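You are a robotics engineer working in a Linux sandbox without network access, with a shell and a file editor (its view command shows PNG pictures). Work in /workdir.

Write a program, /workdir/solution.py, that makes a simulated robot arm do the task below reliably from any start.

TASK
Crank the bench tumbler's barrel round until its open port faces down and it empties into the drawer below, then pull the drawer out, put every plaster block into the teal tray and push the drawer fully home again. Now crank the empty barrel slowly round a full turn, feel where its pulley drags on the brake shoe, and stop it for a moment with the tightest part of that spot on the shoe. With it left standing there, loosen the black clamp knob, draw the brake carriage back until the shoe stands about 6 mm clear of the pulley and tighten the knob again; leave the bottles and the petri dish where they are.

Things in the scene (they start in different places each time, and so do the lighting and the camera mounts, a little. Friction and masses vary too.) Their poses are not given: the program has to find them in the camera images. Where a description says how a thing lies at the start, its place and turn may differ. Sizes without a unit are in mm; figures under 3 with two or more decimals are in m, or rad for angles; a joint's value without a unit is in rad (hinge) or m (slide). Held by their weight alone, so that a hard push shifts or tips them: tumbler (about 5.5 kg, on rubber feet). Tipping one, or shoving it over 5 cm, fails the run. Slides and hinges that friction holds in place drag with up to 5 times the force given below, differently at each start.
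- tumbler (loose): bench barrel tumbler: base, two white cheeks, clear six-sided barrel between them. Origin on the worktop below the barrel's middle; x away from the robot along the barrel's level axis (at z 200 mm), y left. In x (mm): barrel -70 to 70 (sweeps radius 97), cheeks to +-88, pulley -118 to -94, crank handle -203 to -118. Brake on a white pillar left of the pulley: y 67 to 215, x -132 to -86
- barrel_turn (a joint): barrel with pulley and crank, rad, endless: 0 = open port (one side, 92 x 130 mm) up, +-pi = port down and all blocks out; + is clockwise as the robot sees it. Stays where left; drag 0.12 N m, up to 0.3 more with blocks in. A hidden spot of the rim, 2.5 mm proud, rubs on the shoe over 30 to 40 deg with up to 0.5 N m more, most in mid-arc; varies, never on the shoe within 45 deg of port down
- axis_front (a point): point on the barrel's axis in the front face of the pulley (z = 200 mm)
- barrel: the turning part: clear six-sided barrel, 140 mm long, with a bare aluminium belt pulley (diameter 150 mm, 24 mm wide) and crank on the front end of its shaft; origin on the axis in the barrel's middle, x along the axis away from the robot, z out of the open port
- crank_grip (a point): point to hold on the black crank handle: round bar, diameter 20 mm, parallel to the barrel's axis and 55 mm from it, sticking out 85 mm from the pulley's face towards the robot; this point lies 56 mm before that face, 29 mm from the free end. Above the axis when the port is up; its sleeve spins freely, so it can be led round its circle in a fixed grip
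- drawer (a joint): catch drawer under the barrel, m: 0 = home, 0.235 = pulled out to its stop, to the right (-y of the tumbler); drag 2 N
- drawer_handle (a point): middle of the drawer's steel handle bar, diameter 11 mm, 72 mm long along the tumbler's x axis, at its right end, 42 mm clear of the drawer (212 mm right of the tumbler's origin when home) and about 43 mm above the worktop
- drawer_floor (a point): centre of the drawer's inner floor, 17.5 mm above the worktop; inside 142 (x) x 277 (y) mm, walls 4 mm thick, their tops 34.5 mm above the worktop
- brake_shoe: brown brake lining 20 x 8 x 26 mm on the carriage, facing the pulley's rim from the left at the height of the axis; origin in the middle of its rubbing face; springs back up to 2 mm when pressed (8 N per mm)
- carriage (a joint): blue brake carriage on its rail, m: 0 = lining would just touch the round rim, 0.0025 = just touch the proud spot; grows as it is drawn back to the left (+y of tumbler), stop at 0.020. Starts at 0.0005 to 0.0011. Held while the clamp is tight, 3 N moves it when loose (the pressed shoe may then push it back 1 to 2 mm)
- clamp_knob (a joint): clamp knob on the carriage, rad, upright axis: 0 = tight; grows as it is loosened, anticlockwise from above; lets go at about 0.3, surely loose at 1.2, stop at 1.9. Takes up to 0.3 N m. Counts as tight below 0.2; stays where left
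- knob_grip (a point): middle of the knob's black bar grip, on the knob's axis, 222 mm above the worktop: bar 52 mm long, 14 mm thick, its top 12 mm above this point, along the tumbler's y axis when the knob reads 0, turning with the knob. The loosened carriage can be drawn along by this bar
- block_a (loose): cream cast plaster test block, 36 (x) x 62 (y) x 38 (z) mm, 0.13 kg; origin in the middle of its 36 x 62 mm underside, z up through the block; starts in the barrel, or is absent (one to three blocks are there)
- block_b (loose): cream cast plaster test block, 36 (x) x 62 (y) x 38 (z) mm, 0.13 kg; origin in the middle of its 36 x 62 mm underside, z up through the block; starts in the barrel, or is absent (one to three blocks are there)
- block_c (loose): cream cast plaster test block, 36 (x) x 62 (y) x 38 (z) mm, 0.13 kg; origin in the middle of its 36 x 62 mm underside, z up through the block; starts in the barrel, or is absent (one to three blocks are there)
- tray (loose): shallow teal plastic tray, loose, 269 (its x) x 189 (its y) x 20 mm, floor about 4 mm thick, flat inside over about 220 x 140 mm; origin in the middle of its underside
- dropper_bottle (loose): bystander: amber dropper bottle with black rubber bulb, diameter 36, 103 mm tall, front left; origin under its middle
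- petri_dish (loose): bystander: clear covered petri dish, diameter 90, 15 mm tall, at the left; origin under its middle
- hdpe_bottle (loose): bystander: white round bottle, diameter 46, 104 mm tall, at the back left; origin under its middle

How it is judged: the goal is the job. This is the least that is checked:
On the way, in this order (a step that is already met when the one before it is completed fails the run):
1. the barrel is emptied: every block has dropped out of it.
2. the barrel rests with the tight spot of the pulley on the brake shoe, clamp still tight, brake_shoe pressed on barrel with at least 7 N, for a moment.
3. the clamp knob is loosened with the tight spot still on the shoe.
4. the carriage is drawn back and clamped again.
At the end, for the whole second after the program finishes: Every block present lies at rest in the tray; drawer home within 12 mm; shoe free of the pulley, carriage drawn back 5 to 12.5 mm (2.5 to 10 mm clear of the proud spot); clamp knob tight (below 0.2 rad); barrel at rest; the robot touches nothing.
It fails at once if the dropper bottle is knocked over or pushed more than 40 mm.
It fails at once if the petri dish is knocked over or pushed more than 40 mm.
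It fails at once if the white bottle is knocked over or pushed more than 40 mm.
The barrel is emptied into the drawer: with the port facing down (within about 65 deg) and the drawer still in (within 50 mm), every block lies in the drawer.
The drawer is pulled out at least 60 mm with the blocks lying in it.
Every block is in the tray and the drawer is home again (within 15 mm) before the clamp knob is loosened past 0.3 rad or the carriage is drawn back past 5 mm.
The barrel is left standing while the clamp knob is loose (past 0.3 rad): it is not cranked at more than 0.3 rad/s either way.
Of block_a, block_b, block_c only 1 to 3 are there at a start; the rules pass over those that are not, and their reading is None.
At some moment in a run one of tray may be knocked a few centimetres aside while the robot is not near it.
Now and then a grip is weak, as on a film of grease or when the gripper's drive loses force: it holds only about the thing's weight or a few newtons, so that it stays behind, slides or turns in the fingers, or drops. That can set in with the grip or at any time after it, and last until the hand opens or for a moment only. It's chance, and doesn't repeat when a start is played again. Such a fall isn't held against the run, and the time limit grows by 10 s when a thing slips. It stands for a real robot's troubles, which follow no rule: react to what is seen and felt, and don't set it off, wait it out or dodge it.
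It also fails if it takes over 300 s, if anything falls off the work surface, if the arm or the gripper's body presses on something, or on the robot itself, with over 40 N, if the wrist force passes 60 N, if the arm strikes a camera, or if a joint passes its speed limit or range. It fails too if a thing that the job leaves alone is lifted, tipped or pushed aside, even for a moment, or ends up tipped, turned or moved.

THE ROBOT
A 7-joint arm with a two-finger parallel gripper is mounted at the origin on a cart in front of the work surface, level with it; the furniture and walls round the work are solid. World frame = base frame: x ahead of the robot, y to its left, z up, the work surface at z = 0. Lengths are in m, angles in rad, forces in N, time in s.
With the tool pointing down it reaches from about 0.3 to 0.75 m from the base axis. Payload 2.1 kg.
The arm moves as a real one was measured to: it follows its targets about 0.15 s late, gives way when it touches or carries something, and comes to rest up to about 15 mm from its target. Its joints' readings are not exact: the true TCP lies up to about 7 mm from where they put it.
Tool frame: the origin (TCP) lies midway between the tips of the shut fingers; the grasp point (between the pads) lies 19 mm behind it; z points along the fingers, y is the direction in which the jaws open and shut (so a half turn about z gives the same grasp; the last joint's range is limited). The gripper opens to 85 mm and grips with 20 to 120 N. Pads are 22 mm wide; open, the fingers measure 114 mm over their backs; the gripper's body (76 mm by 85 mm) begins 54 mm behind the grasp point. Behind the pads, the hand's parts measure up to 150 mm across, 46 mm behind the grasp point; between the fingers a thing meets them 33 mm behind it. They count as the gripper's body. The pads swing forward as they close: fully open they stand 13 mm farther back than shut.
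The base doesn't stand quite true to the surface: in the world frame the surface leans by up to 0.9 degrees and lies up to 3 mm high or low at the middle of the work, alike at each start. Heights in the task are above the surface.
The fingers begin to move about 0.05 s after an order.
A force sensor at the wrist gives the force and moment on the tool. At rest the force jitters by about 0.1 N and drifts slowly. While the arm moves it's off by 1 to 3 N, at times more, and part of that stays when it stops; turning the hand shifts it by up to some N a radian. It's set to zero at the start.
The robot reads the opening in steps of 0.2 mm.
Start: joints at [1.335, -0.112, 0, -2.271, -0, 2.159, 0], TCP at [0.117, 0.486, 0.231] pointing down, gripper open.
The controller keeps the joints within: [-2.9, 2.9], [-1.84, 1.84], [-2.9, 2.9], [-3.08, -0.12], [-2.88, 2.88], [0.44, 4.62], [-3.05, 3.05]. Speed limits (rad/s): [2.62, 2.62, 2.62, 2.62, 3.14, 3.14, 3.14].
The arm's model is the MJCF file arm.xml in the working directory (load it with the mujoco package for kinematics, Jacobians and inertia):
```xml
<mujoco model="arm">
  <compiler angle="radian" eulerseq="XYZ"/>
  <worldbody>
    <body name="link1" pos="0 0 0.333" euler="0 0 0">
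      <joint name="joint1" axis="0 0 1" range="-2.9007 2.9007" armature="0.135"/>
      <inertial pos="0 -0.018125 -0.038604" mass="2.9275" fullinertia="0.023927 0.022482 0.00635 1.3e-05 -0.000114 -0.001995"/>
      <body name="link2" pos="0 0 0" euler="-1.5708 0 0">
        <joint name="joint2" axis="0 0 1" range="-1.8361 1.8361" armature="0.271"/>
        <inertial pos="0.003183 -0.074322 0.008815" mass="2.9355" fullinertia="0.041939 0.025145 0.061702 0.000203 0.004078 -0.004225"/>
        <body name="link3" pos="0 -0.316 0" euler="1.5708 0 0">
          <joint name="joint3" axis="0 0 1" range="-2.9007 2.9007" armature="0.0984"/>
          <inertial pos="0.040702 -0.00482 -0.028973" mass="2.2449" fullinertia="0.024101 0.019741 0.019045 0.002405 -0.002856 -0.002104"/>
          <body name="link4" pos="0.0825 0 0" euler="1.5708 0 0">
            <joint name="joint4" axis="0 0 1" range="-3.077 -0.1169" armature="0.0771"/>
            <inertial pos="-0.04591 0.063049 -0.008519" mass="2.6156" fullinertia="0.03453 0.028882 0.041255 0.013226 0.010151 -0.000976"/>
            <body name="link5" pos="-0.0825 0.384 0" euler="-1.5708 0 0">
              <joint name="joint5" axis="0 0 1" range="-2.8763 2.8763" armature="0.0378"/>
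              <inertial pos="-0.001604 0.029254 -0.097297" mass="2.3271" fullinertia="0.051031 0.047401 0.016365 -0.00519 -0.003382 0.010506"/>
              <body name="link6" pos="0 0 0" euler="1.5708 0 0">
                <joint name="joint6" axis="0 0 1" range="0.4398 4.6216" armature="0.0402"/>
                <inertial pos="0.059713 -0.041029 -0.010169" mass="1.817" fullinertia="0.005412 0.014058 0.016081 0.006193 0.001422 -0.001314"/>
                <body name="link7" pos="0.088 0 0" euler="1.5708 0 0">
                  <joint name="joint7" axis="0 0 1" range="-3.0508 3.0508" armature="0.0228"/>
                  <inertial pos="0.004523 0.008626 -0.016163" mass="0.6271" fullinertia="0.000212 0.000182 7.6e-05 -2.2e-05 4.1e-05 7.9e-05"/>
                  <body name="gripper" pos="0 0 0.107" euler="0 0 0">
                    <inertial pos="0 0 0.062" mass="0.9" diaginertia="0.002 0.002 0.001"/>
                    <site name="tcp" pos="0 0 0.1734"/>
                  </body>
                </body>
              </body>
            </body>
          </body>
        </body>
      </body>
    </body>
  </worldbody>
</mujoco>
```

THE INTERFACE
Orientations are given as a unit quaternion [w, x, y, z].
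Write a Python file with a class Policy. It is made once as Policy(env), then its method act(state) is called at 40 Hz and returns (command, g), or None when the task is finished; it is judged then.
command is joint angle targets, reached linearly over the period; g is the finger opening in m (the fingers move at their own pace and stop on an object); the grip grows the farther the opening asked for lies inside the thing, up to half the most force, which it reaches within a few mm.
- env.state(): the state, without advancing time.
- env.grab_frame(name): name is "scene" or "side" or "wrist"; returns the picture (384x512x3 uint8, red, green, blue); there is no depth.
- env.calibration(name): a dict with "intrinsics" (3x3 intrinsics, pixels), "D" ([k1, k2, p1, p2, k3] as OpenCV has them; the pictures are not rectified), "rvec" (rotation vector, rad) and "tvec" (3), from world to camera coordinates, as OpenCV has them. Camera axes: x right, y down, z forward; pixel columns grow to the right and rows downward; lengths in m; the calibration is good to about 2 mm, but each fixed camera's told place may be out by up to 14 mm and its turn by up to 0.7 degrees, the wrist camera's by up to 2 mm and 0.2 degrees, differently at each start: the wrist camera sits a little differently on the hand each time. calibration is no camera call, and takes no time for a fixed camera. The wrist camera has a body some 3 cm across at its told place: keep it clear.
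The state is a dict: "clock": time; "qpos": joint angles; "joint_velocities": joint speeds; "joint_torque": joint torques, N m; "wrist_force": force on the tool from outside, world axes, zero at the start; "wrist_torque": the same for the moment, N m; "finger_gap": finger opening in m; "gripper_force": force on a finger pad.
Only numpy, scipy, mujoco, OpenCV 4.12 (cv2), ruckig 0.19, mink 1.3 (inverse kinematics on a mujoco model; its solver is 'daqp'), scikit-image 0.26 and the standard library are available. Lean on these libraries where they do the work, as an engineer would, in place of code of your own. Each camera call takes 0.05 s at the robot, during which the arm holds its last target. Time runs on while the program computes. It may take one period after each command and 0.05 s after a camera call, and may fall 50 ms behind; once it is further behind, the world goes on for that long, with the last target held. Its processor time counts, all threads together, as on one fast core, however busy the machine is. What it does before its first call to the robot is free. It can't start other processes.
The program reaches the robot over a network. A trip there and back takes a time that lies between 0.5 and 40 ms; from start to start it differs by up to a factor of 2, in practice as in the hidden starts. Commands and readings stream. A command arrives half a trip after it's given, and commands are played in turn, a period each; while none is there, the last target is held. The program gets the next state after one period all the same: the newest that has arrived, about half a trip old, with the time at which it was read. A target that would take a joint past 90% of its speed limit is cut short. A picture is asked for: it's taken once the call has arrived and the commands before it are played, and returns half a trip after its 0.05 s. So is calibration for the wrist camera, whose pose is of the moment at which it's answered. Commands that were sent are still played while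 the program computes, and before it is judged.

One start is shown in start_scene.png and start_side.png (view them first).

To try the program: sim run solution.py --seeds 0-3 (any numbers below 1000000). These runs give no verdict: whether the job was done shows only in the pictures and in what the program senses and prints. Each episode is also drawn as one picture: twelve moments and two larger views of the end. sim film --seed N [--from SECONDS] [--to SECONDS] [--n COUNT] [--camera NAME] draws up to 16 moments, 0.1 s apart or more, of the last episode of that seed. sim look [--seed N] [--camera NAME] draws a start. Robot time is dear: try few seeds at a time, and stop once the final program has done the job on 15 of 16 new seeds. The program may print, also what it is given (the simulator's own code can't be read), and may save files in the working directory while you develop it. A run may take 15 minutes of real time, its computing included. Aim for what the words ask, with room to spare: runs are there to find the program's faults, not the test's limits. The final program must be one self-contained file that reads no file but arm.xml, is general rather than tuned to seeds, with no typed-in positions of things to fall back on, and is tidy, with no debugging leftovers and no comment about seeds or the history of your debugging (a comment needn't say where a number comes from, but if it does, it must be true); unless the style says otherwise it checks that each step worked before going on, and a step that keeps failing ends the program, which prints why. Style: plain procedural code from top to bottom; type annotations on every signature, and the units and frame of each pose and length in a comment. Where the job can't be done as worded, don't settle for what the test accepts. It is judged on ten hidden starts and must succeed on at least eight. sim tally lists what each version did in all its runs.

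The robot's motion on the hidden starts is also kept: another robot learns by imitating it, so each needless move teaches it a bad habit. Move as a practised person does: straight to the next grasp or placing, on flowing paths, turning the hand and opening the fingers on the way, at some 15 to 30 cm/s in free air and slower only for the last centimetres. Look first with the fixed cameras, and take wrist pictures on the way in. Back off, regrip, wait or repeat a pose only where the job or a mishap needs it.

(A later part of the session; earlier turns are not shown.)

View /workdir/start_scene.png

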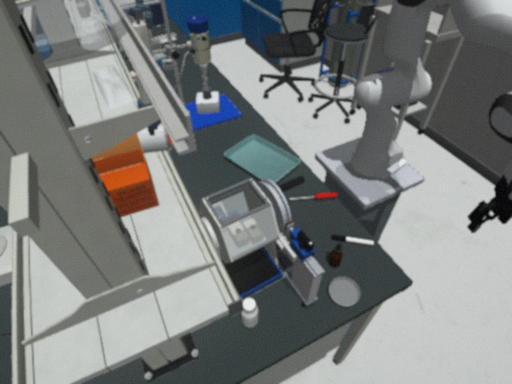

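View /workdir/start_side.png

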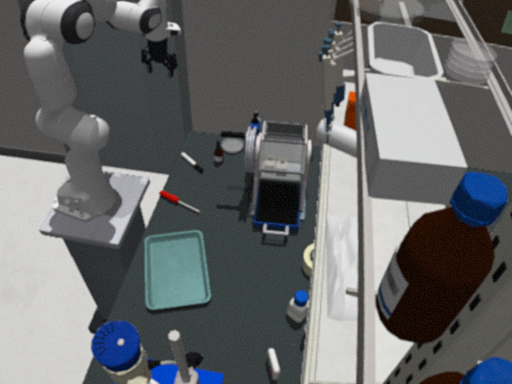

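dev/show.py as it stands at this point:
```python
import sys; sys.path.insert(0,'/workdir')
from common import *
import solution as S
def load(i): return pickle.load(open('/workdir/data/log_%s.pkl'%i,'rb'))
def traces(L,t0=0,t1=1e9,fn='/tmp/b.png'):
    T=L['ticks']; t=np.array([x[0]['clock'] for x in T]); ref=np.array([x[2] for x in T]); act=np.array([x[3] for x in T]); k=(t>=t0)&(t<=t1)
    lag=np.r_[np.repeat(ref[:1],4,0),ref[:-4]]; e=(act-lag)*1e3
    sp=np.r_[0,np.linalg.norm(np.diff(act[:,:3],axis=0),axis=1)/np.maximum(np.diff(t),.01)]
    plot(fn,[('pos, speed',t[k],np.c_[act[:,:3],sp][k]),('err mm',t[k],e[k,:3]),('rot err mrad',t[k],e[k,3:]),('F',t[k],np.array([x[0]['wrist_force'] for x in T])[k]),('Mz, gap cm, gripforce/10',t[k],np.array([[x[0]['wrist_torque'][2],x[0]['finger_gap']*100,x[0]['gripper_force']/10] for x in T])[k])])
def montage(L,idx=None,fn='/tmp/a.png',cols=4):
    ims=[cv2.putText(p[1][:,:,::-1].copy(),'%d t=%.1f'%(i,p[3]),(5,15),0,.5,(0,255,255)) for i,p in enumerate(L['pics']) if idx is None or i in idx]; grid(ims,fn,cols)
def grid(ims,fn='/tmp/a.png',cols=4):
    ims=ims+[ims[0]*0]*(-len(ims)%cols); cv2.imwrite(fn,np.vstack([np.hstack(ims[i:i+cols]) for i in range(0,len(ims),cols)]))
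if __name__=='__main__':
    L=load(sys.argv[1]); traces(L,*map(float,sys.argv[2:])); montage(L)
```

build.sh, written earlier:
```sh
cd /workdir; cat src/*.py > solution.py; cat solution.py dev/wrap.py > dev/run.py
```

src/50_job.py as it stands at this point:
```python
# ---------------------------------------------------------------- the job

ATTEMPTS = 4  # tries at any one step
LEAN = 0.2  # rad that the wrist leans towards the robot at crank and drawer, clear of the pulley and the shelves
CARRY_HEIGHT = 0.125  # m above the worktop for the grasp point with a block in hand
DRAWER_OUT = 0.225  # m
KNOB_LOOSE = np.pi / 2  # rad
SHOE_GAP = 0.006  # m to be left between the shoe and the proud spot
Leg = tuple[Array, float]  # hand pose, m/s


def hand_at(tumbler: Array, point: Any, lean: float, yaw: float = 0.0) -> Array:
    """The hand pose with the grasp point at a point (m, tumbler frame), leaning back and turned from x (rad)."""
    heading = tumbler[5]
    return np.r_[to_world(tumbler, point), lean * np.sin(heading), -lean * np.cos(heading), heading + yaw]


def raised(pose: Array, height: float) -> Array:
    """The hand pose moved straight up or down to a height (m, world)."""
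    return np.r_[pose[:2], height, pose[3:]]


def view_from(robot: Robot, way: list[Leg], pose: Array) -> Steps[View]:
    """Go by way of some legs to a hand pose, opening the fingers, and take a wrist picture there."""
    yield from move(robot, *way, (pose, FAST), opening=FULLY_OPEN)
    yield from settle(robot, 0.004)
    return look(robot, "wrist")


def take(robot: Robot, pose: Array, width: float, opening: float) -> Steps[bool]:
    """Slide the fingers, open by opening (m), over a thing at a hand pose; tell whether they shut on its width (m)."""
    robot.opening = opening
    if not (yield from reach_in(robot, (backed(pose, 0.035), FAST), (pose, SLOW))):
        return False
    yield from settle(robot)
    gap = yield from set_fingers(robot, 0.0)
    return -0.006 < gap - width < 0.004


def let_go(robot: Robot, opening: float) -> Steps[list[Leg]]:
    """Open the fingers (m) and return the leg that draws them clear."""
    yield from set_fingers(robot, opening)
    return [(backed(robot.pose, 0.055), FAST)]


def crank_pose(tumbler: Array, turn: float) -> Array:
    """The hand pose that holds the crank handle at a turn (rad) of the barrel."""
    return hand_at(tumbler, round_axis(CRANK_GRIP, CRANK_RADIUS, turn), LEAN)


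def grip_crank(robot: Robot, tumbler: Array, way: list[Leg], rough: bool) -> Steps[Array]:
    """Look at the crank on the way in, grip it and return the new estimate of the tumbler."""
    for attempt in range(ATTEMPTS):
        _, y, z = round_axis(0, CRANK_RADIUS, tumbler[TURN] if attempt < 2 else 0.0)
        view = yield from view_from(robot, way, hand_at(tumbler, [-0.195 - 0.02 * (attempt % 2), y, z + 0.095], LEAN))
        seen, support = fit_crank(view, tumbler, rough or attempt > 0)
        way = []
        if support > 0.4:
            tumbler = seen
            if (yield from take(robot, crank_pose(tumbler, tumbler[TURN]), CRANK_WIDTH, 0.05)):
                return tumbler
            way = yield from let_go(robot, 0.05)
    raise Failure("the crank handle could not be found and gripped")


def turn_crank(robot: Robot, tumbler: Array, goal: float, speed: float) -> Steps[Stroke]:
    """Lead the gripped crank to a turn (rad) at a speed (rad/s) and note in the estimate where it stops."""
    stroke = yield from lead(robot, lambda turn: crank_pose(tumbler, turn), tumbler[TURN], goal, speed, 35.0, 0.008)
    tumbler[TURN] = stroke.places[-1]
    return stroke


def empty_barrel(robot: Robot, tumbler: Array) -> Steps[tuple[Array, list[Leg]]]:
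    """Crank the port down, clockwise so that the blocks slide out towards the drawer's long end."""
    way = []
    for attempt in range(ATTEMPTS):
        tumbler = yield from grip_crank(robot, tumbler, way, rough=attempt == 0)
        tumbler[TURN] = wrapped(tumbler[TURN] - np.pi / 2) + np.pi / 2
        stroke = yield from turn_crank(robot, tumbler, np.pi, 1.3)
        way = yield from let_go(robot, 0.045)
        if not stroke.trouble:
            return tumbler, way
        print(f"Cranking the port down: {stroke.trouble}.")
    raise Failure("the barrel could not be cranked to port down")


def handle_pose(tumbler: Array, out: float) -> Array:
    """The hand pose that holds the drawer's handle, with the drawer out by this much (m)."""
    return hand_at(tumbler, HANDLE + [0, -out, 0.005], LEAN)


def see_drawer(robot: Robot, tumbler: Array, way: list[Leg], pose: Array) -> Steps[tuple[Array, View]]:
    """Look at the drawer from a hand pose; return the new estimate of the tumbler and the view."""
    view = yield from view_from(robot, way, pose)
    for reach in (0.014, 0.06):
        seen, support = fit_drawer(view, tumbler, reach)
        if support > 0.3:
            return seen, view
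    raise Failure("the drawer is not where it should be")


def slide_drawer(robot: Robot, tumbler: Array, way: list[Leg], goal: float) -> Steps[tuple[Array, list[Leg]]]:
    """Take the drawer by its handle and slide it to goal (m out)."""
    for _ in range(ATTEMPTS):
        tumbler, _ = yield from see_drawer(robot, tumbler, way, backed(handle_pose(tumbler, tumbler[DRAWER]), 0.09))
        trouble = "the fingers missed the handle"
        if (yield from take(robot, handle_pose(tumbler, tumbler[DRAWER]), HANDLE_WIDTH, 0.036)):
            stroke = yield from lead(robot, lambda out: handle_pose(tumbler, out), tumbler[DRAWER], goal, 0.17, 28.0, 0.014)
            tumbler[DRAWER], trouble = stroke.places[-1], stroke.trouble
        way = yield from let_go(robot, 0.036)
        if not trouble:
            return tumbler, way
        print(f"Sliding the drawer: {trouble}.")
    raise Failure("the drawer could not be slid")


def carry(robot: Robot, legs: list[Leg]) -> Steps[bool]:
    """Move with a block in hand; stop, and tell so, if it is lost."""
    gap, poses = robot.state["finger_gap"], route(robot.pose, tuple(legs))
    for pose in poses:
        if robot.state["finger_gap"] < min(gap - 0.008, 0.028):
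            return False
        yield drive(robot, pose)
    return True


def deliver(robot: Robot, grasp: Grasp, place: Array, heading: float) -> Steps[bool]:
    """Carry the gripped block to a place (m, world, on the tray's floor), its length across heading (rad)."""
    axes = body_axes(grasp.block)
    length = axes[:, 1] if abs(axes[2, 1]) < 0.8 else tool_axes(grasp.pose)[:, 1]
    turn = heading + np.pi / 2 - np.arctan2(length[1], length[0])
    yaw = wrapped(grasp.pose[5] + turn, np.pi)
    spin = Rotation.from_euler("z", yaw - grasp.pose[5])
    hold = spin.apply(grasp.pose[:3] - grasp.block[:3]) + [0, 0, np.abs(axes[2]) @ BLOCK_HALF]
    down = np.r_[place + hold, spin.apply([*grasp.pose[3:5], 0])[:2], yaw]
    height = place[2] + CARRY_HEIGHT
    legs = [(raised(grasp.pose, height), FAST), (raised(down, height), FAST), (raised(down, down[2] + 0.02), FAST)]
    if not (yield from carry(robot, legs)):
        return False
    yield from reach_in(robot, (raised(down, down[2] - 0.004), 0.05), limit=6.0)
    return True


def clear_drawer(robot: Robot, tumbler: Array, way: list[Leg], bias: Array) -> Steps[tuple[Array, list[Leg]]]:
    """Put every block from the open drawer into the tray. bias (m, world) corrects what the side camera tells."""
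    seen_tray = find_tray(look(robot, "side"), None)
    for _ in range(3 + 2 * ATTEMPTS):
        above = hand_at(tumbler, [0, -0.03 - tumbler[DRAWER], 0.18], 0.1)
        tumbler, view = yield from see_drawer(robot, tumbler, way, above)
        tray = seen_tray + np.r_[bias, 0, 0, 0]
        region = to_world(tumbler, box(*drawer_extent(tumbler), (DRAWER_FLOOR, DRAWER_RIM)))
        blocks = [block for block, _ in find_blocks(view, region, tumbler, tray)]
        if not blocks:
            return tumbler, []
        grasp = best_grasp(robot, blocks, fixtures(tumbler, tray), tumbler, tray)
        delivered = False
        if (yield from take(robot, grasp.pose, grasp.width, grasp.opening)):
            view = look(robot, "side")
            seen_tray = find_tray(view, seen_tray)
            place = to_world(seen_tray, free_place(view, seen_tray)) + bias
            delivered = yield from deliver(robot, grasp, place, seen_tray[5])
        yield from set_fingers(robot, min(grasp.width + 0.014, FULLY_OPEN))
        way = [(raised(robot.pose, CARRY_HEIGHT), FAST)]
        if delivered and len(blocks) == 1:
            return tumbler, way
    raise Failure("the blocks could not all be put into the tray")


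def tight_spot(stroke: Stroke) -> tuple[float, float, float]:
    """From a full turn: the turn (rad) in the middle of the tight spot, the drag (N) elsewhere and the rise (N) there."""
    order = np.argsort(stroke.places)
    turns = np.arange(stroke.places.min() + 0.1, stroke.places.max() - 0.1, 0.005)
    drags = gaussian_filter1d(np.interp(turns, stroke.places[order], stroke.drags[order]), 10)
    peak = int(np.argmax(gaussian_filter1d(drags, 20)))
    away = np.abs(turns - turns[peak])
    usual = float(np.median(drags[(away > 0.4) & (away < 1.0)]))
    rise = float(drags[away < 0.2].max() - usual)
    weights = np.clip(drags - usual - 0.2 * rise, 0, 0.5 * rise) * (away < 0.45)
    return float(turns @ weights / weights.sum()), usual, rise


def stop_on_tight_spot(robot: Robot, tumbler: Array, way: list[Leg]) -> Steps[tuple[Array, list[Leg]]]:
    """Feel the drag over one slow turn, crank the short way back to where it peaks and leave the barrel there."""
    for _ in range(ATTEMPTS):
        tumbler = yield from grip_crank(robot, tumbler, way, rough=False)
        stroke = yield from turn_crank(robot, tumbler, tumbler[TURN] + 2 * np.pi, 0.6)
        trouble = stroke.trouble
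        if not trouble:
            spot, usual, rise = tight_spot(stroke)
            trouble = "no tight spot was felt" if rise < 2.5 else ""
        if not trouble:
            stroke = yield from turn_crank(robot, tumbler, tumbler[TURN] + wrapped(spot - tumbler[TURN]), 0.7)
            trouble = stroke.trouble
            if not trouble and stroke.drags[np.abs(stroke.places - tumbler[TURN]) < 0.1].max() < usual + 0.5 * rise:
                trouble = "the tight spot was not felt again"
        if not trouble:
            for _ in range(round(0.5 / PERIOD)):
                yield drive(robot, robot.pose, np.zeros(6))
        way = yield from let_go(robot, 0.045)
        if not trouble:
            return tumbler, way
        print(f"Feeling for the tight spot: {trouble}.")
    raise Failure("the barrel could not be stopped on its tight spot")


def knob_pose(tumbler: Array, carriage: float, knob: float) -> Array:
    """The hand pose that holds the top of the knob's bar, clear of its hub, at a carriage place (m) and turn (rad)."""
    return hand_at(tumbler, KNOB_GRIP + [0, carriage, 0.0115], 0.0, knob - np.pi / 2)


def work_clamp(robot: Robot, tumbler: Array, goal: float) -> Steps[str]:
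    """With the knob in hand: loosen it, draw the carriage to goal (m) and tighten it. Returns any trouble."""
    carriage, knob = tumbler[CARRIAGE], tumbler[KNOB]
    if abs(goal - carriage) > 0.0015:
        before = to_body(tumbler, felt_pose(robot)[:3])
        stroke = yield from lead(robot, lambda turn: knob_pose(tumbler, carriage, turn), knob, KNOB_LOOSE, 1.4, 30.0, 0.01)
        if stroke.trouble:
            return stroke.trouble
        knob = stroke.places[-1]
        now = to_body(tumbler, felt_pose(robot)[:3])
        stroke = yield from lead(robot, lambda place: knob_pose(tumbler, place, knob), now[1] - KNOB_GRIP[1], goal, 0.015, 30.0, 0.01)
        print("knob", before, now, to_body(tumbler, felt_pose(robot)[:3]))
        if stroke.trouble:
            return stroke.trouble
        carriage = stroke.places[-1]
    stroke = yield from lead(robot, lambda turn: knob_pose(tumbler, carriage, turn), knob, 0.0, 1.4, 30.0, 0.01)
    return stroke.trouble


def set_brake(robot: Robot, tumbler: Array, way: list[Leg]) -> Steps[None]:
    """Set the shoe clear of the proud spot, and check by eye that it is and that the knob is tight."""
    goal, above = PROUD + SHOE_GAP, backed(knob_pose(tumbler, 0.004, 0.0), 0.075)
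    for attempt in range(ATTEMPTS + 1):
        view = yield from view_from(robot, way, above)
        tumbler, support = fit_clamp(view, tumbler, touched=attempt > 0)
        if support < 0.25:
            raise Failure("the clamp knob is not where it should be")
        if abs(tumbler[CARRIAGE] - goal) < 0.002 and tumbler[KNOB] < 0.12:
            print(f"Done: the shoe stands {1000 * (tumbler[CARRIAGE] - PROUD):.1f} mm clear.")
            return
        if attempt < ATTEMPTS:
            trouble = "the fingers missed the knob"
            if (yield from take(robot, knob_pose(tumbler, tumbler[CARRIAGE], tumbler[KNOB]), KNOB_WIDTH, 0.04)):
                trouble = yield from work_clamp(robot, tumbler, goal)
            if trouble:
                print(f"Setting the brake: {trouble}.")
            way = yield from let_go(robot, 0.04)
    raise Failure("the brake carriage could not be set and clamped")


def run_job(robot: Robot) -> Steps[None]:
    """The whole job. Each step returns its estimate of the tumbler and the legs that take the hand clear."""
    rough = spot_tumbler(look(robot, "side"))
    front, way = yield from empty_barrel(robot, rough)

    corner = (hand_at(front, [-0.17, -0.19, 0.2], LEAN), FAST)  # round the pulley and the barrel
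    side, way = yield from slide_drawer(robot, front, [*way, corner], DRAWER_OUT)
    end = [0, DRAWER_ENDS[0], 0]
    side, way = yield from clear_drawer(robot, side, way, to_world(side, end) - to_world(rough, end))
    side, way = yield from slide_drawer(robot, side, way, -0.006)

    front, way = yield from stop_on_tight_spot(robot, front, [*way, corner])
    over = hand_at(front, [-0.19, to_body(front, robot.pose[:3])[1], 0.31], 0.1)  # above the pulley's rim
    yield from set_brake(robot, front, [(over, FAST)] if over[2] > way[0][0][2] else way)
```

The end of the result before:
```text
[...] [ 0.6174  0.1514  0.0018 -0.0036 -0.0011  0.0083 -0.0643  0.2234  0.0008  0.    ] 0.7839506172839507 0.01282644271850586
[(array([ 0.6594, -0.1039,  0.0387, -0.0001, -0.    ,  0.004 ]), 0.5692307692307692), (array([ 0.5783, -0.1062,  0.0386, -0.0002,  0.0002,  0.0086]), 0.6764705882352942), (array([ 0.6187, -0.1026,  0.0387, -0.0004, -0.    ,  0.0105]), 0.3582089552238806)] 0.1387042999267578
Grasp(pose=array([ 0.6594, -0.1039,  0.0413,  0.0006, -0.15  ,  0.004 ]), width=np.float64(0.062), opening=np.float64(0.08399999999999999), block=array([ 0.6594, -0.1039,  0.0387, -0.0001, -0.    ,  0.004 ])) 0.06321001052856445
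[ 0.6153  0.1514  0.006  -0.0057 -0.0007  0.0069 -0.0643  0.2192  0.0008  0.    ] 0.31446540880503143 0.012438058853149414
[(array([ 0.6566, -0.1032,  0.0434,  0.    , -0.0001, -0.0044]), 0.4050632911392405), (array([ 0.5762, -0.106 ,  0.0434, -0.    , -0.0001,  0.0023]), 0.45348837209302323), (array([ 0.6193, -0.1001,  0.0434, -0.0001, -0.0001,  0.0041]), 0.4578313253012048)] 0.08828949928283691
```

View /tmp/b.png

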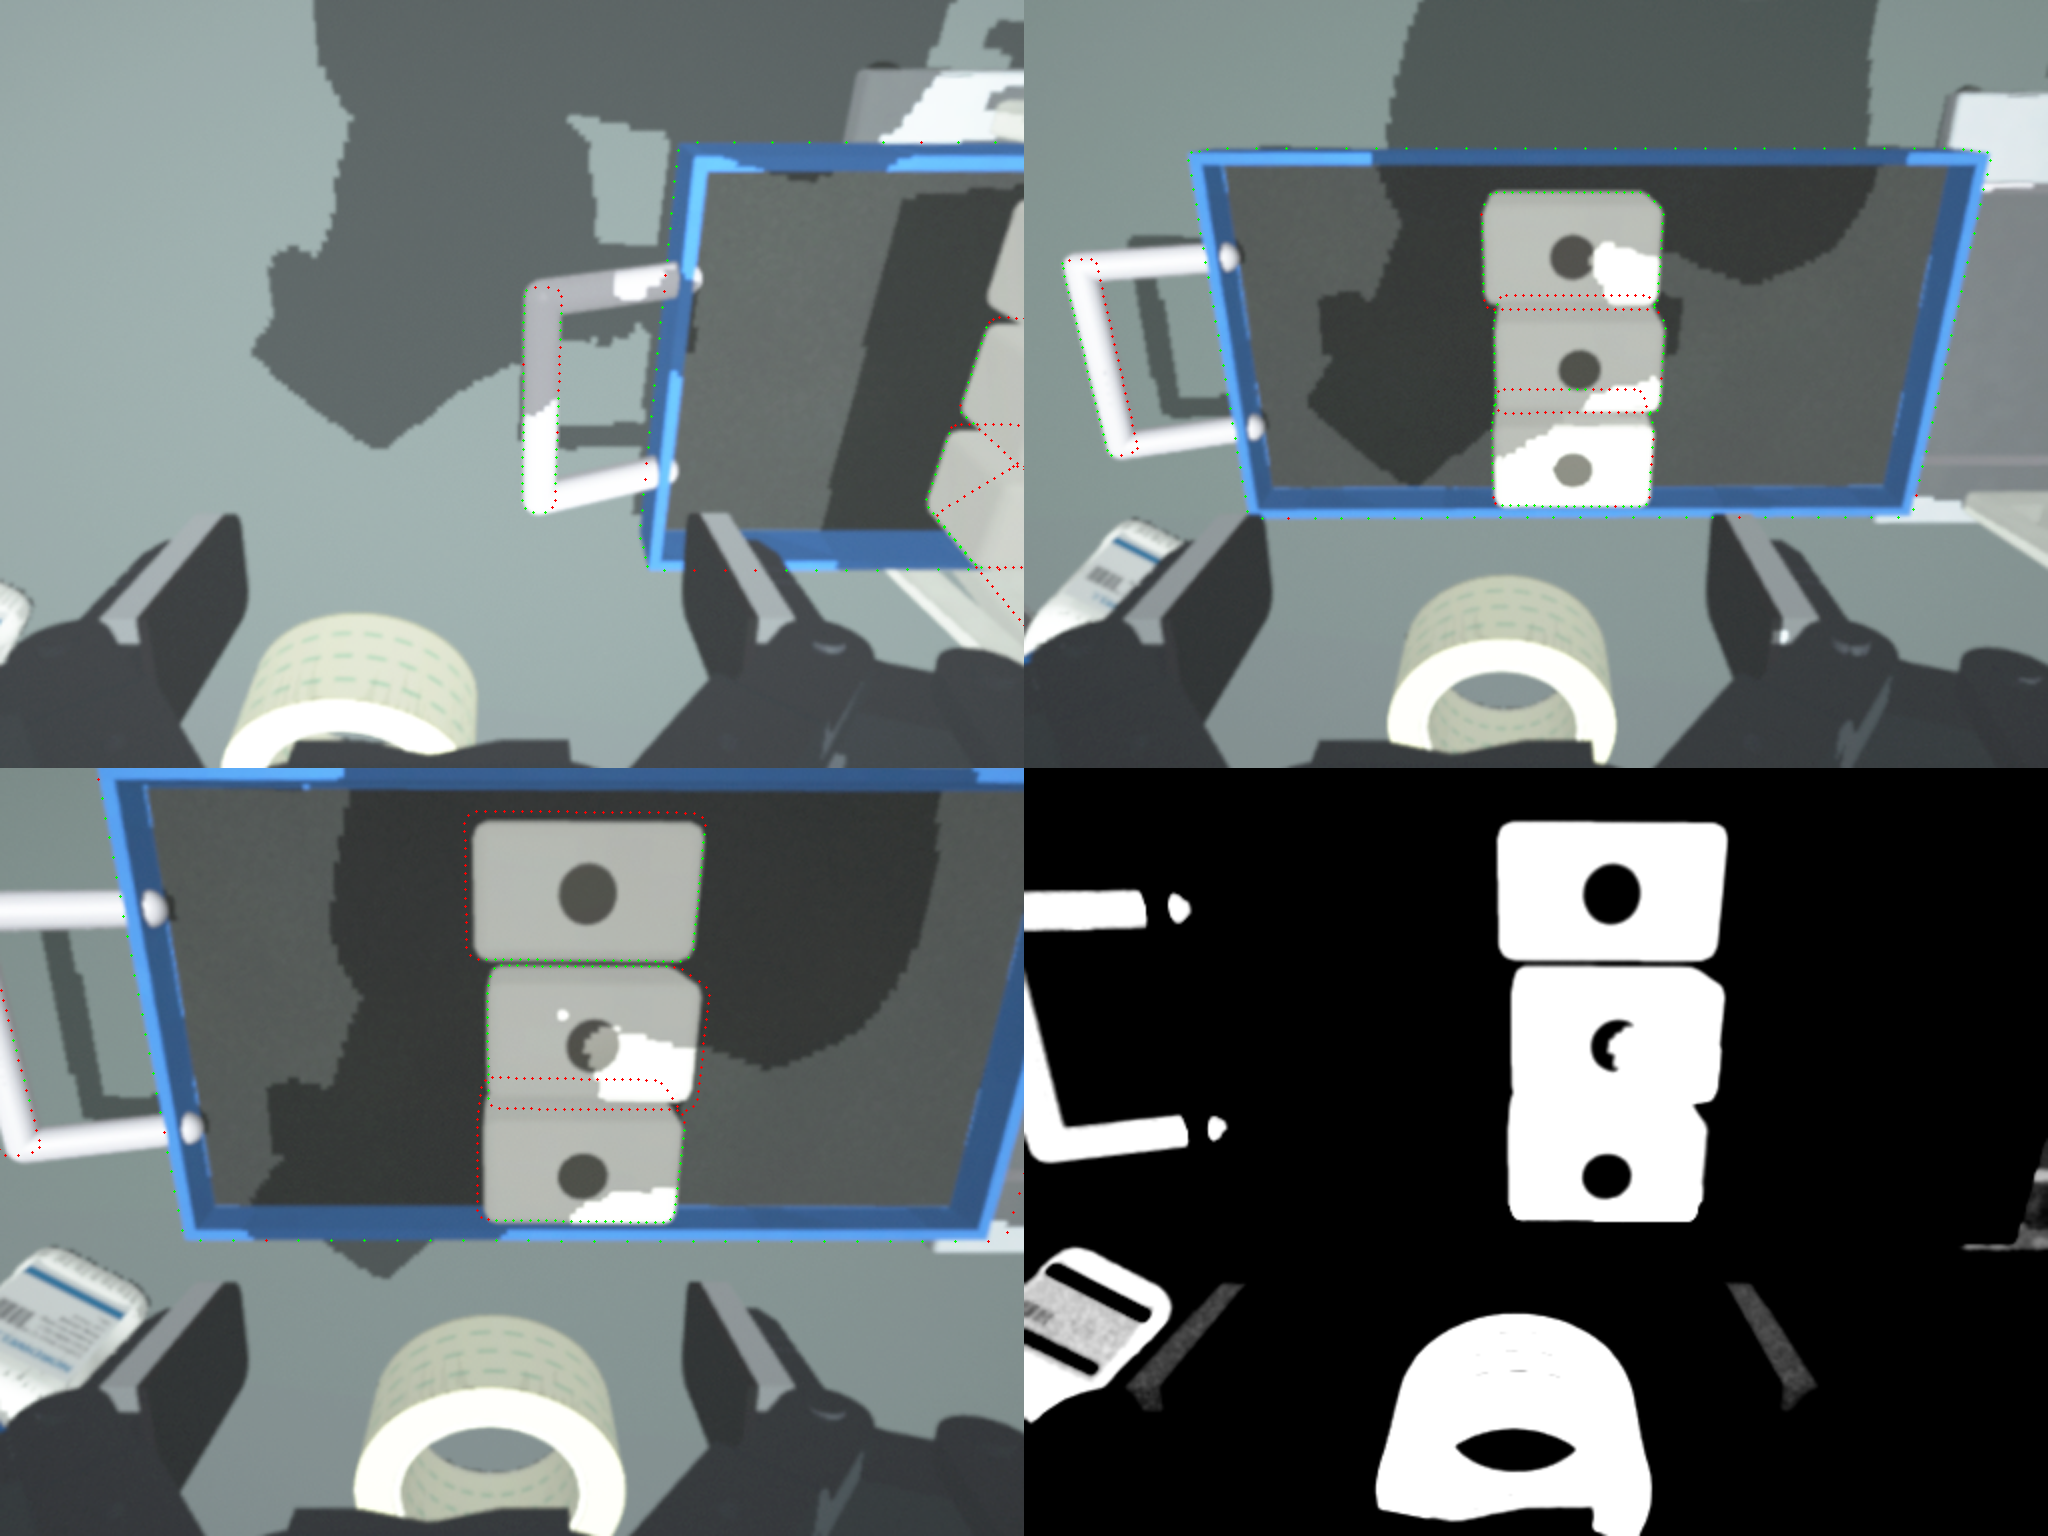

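```bash
cd /workdir; sed -i 's/above = hand_at(tumbler, \[0, -0.03 - tumbler\[DRAWER\], 0.18\], 0.1)/above = hand_at(tumbler, [-0.005, -0.05 - tumbler[DRAWER], 0.19], 0.1)/' src/50_job.py
cat >> dev/show.py <<'E'
def summary(L):
    for n,i,a,r,dt,t in L['calls']:
        if n=='lead': print('%5.1f lead %.3f->%.3f end %.4f %r dur %.1f drag med %.1f max %.1f'%(t,a[0],a[1],r[1][-1],r[0],dt,np.median(r[2]),r[2].max()))
        elif n=='find_blocks': print('%5.1f blocks pic %d'%(t,i),[(b.round(3).tolist(),round(s,2)) for b,s in r],'%.2fs'%dt)
        elif n=='best_grasp': print('%5.1f grasp'%t,r.pose,round(r.width,3),round(r.opening,3),'%.2fs'%dt)
        else: print('%5.1f'%t,n,'pic',i,*(r if isinstance(r,tuple) else [r]),'%.2fs'%dt)
if __name__=='__main__': summary(L)
E
sh dev/build.sh; time sim run dev/run.py --seeds 4-5
```

```text
seed 4: ran (78.68 s, 0.72 s of it while the program computed)
  peaks (forces smoothed over 0.04 s; joint_speed as a share of its limit): {'wrist_N': 19.83, 'joint_speed': 0.61}
  printed:
    log 45353
    [57.2] knob [-0.1066  0.1498  0.2323] [-0.104   0.1527  0.2322] [-0.1041  0.157   0.2324]
    [67.0] knob [-0.1066  0.1541  0.2323] [-0.1045  0.1564  0.2322] [-0.1047  0.1568  0.2323]
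    [67.0] Setting the brake: it sticks.
    [71.1] Setting the brake: the fingers missed the knob.
    [75.0] Setting the brake: the fingers missed the knob.
    [77.0] Stopped: the brake carriage could not be set and clamped.
seed 5: ran (94.59 s, 1.31 s of it while the program computed)
  peaks (forces smoothed over 0.04 s; joint_speed as a share of its limit): {'wrist_N': 21.07, 'joint_speed': 0.61}
  printed:
    log 18807
    [72.6] knob [-0.1067  0.1494  0.2323] [-0.1041  0.1524  0.2323] [-0.1041  0.1572  0.2324]
    [82.8] knob [-0.1067  0.1552  0.2324] [-0.1056  0.1565  0.2324] [-0.1056  0.1568  0.2324]
    [82.8] Setting the brake: it sticks.
    [86.9] Setting the brake: the fingers missed the knob.
    [90.9] Setting the brake: the fingers missed the knob.
    [92.9] Stopped: the brake carriage could not be set and clamped.
seed 4 drawn, picture: /workdir/pics/film_13_4.png
seed 5 drawn, picture: /workdir/pics/film_13_5.png
2 run

real	3m38.241s
user	0m0.024s
sys	0m0.016s
```

```bash
cd /workdir/dev; python show.py 18807; python -c "
from show import *
L=load('45353'); summary(L); traces(L,52,70)
P=[]
for i in ('45353','18807'):
  c=[c for c in load(i)['calls'] if c[0]=='lead' and c[2][3]==35]
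  for x in c[1:3]: P.append((i,x[3][1],x[3][2]))
plot('/tmp/c.png',P)
"
```

View /tmp/a.png

View /tmp/b.png

View /tmp/c.png

```text
Traceback (most recent call last):
  File "/workdir/dev/show.py", line 15, in <module>
    L=load(sys.argv[1]); traces(L,*map(float,sys.argv[2:])); montage(L)
  File "/workdir/dev/show.py", line 4, in load
    def load(i): return pickle.load(open('/workdir/data/log_%s.pkl'%i,'rb'))
                        ~~~~~~~~~~~^^^^^^^^^^^^^^^^^^^^^^^^^^^^^^^^^^^^^^^^^
ModuleNotFoundError: No module named 'program'
Traceback (most recent call last):
  File "<string>", line 3, in <module>
    L=load('45353'); summary(L); traces(L,52,70)
  File "/workdir/dev/show.py", line 4, in load
    def load(i): return pickle.load(open('/workdir/data/log_%s.pkl'%i,'rb'))
                        ~~~~~~~~~~~^^^^^^^^^^^^^^^^^^^^^^^^^^^^^^^^^^^^^^^^^
ModuleNotFoundError: No module named 'program'
```

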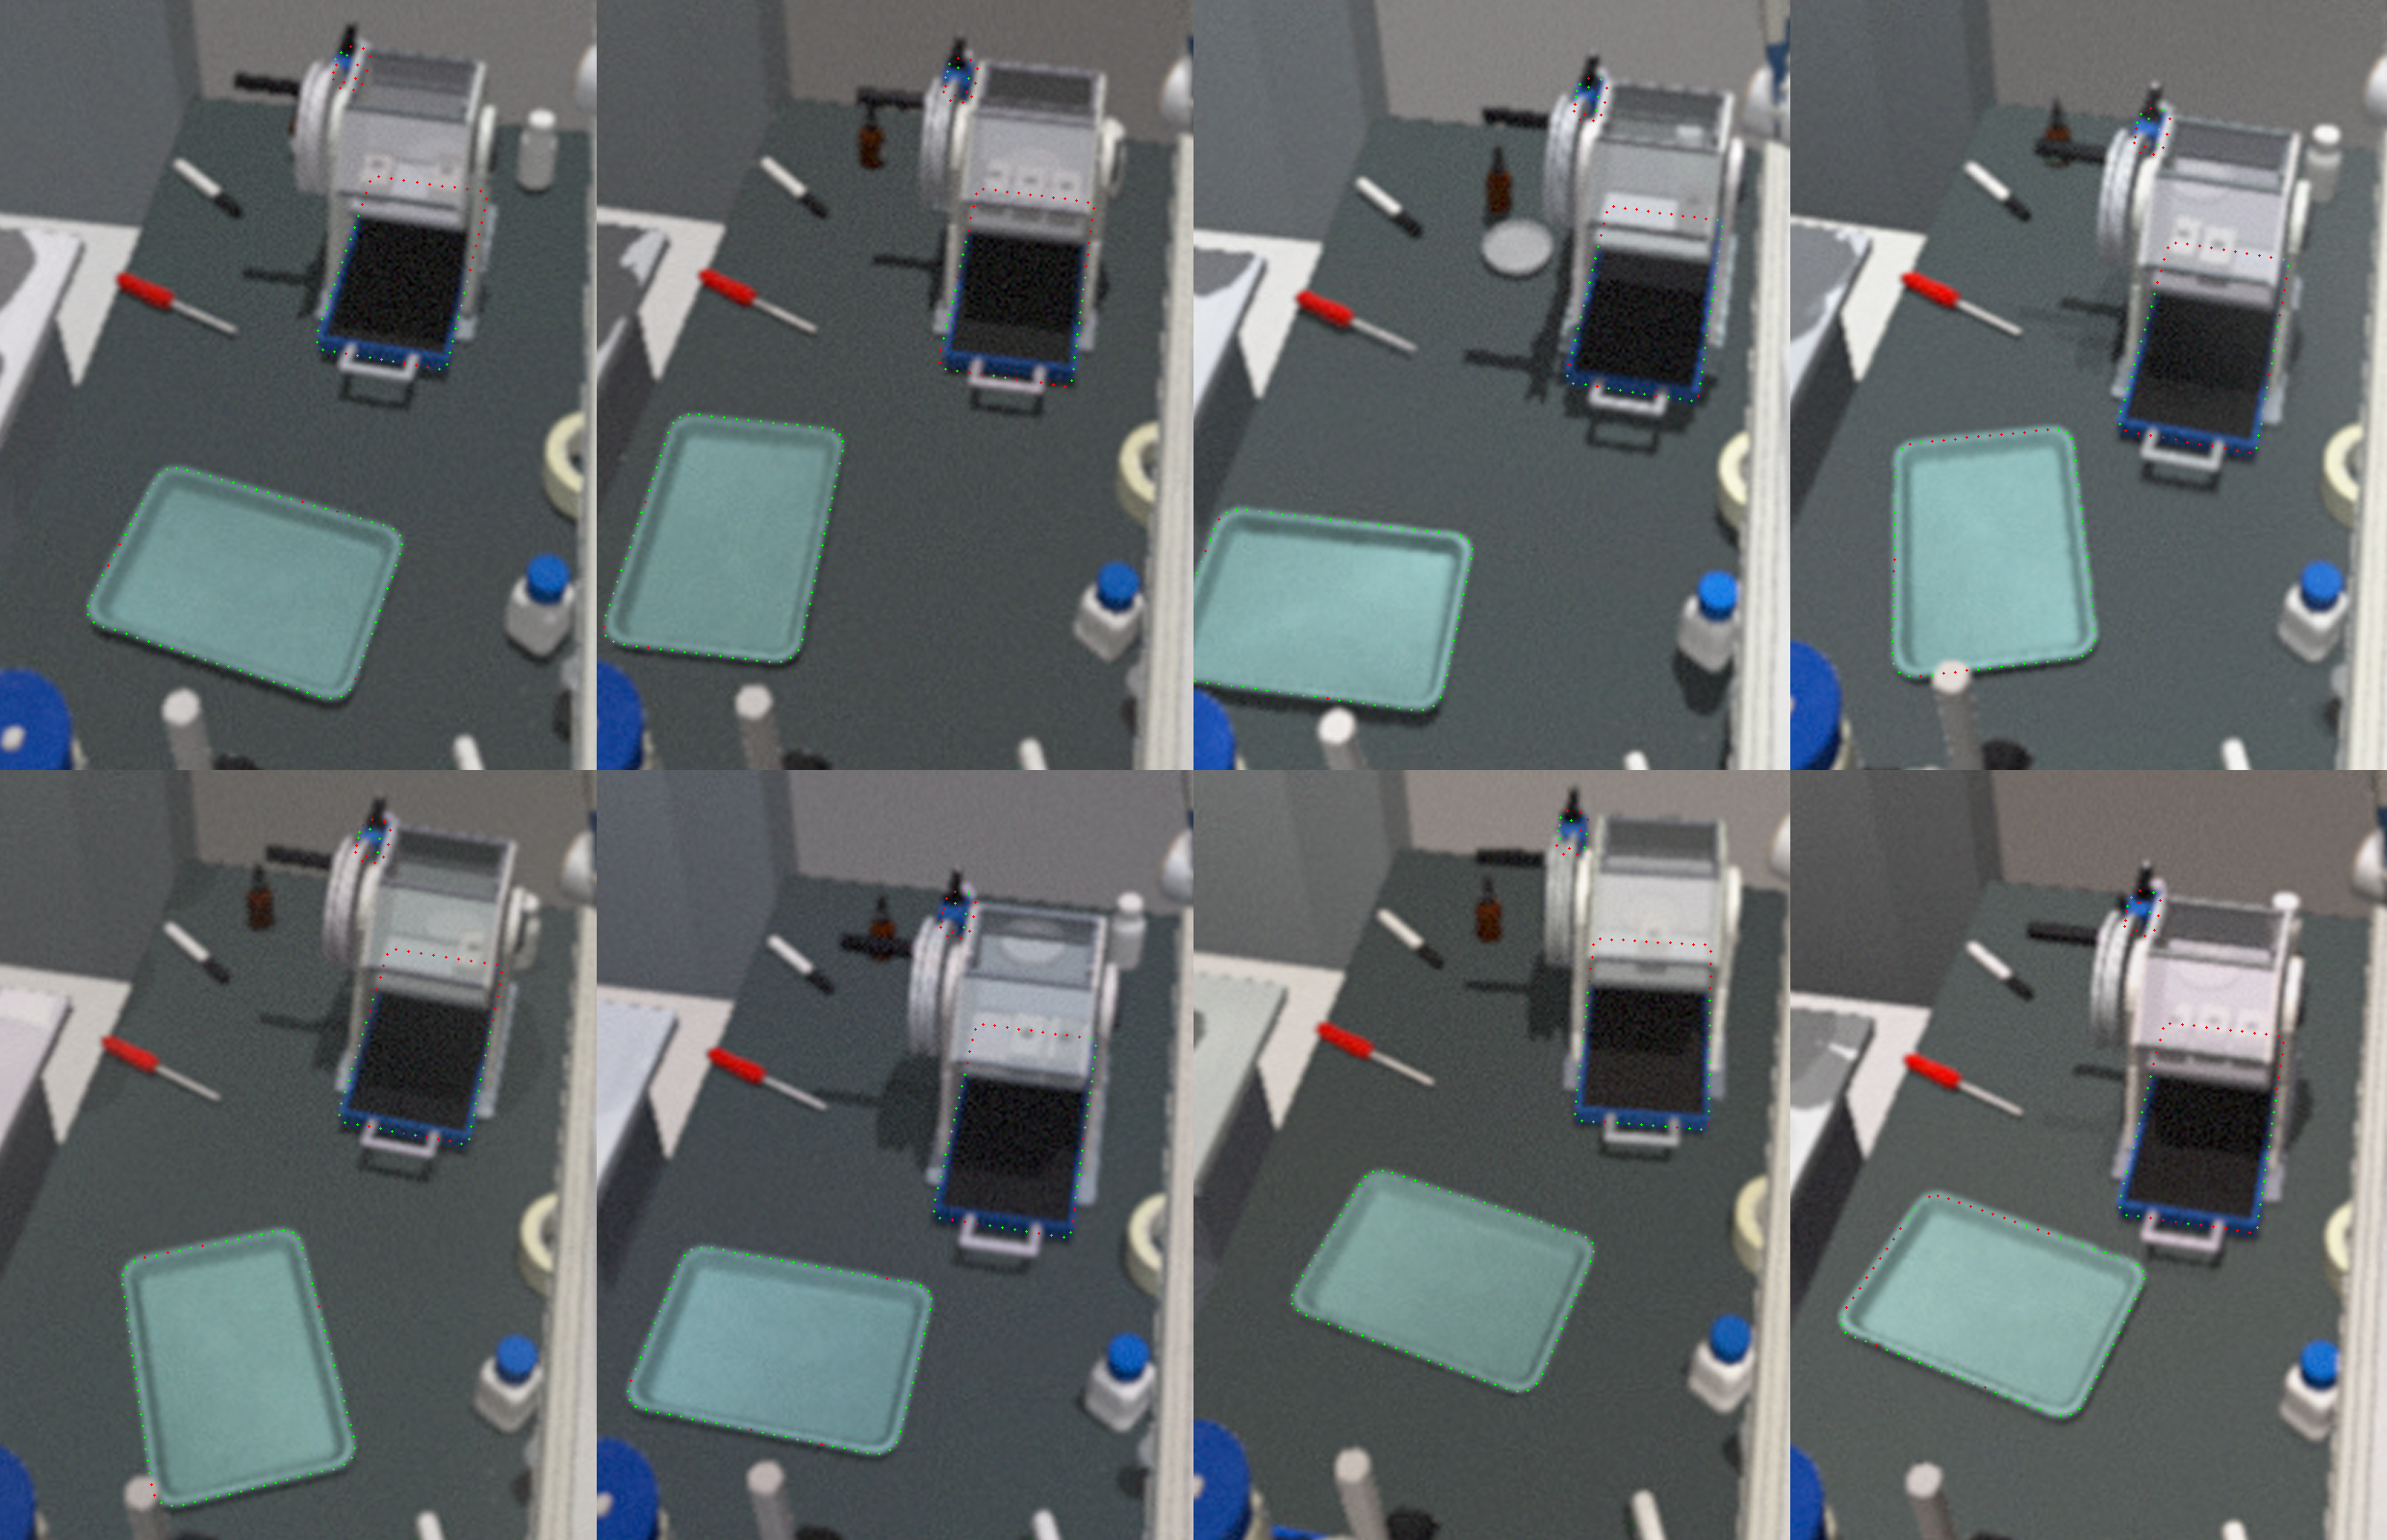

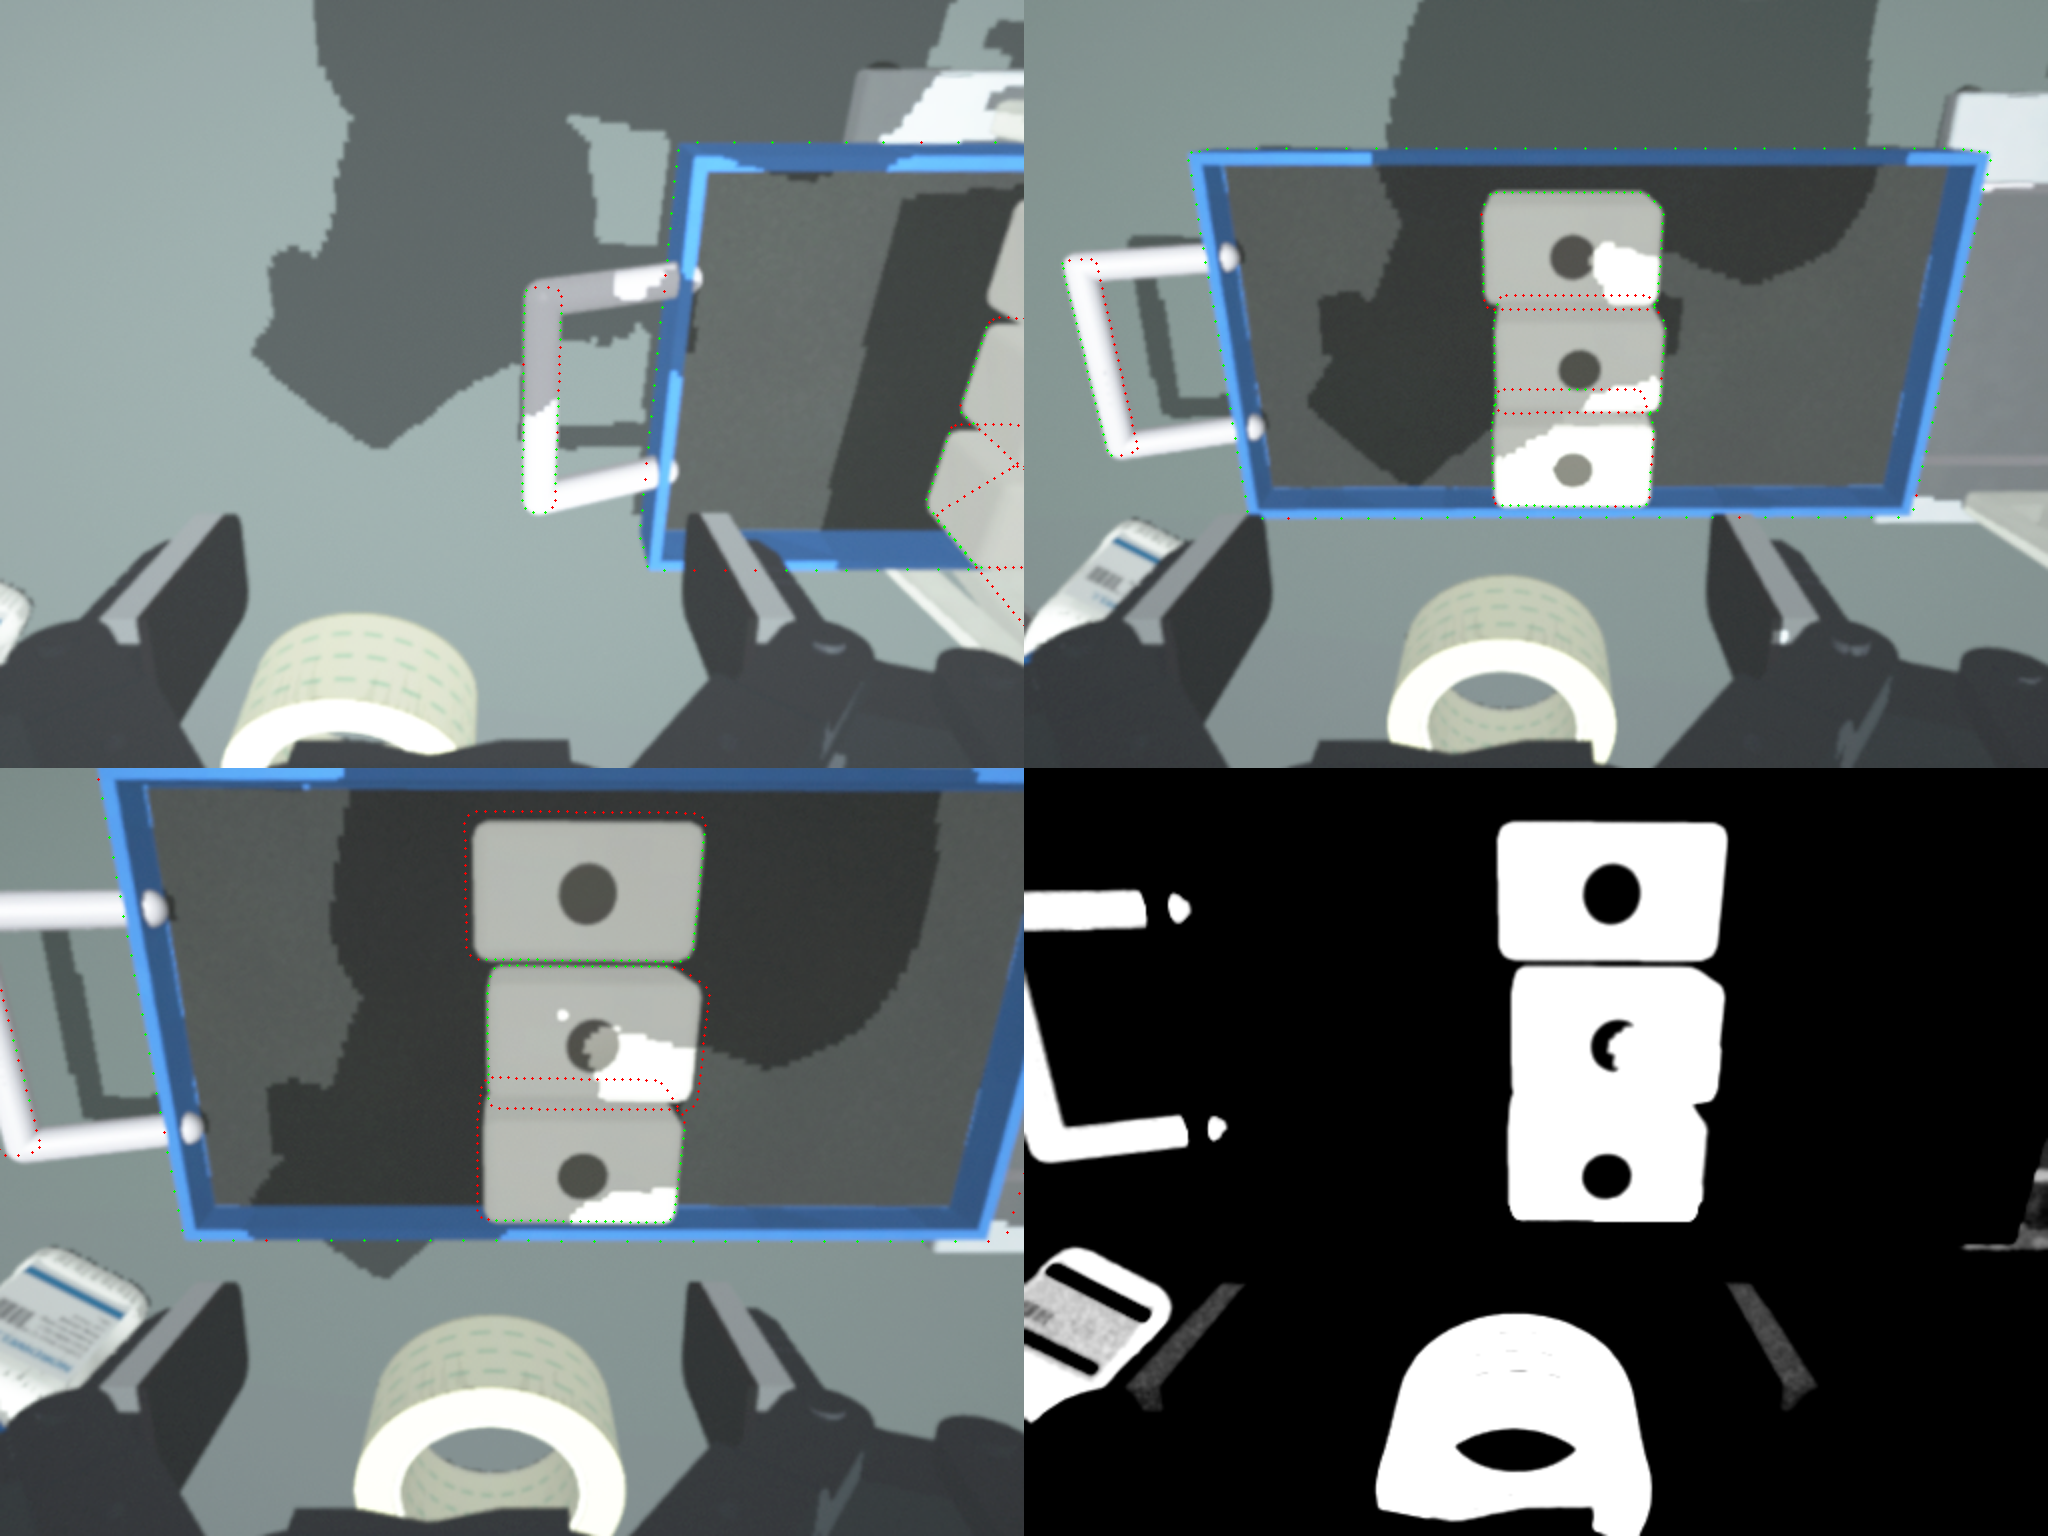

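```text
The path /tmp/c.png does not exist. Please provide a valid path.
```

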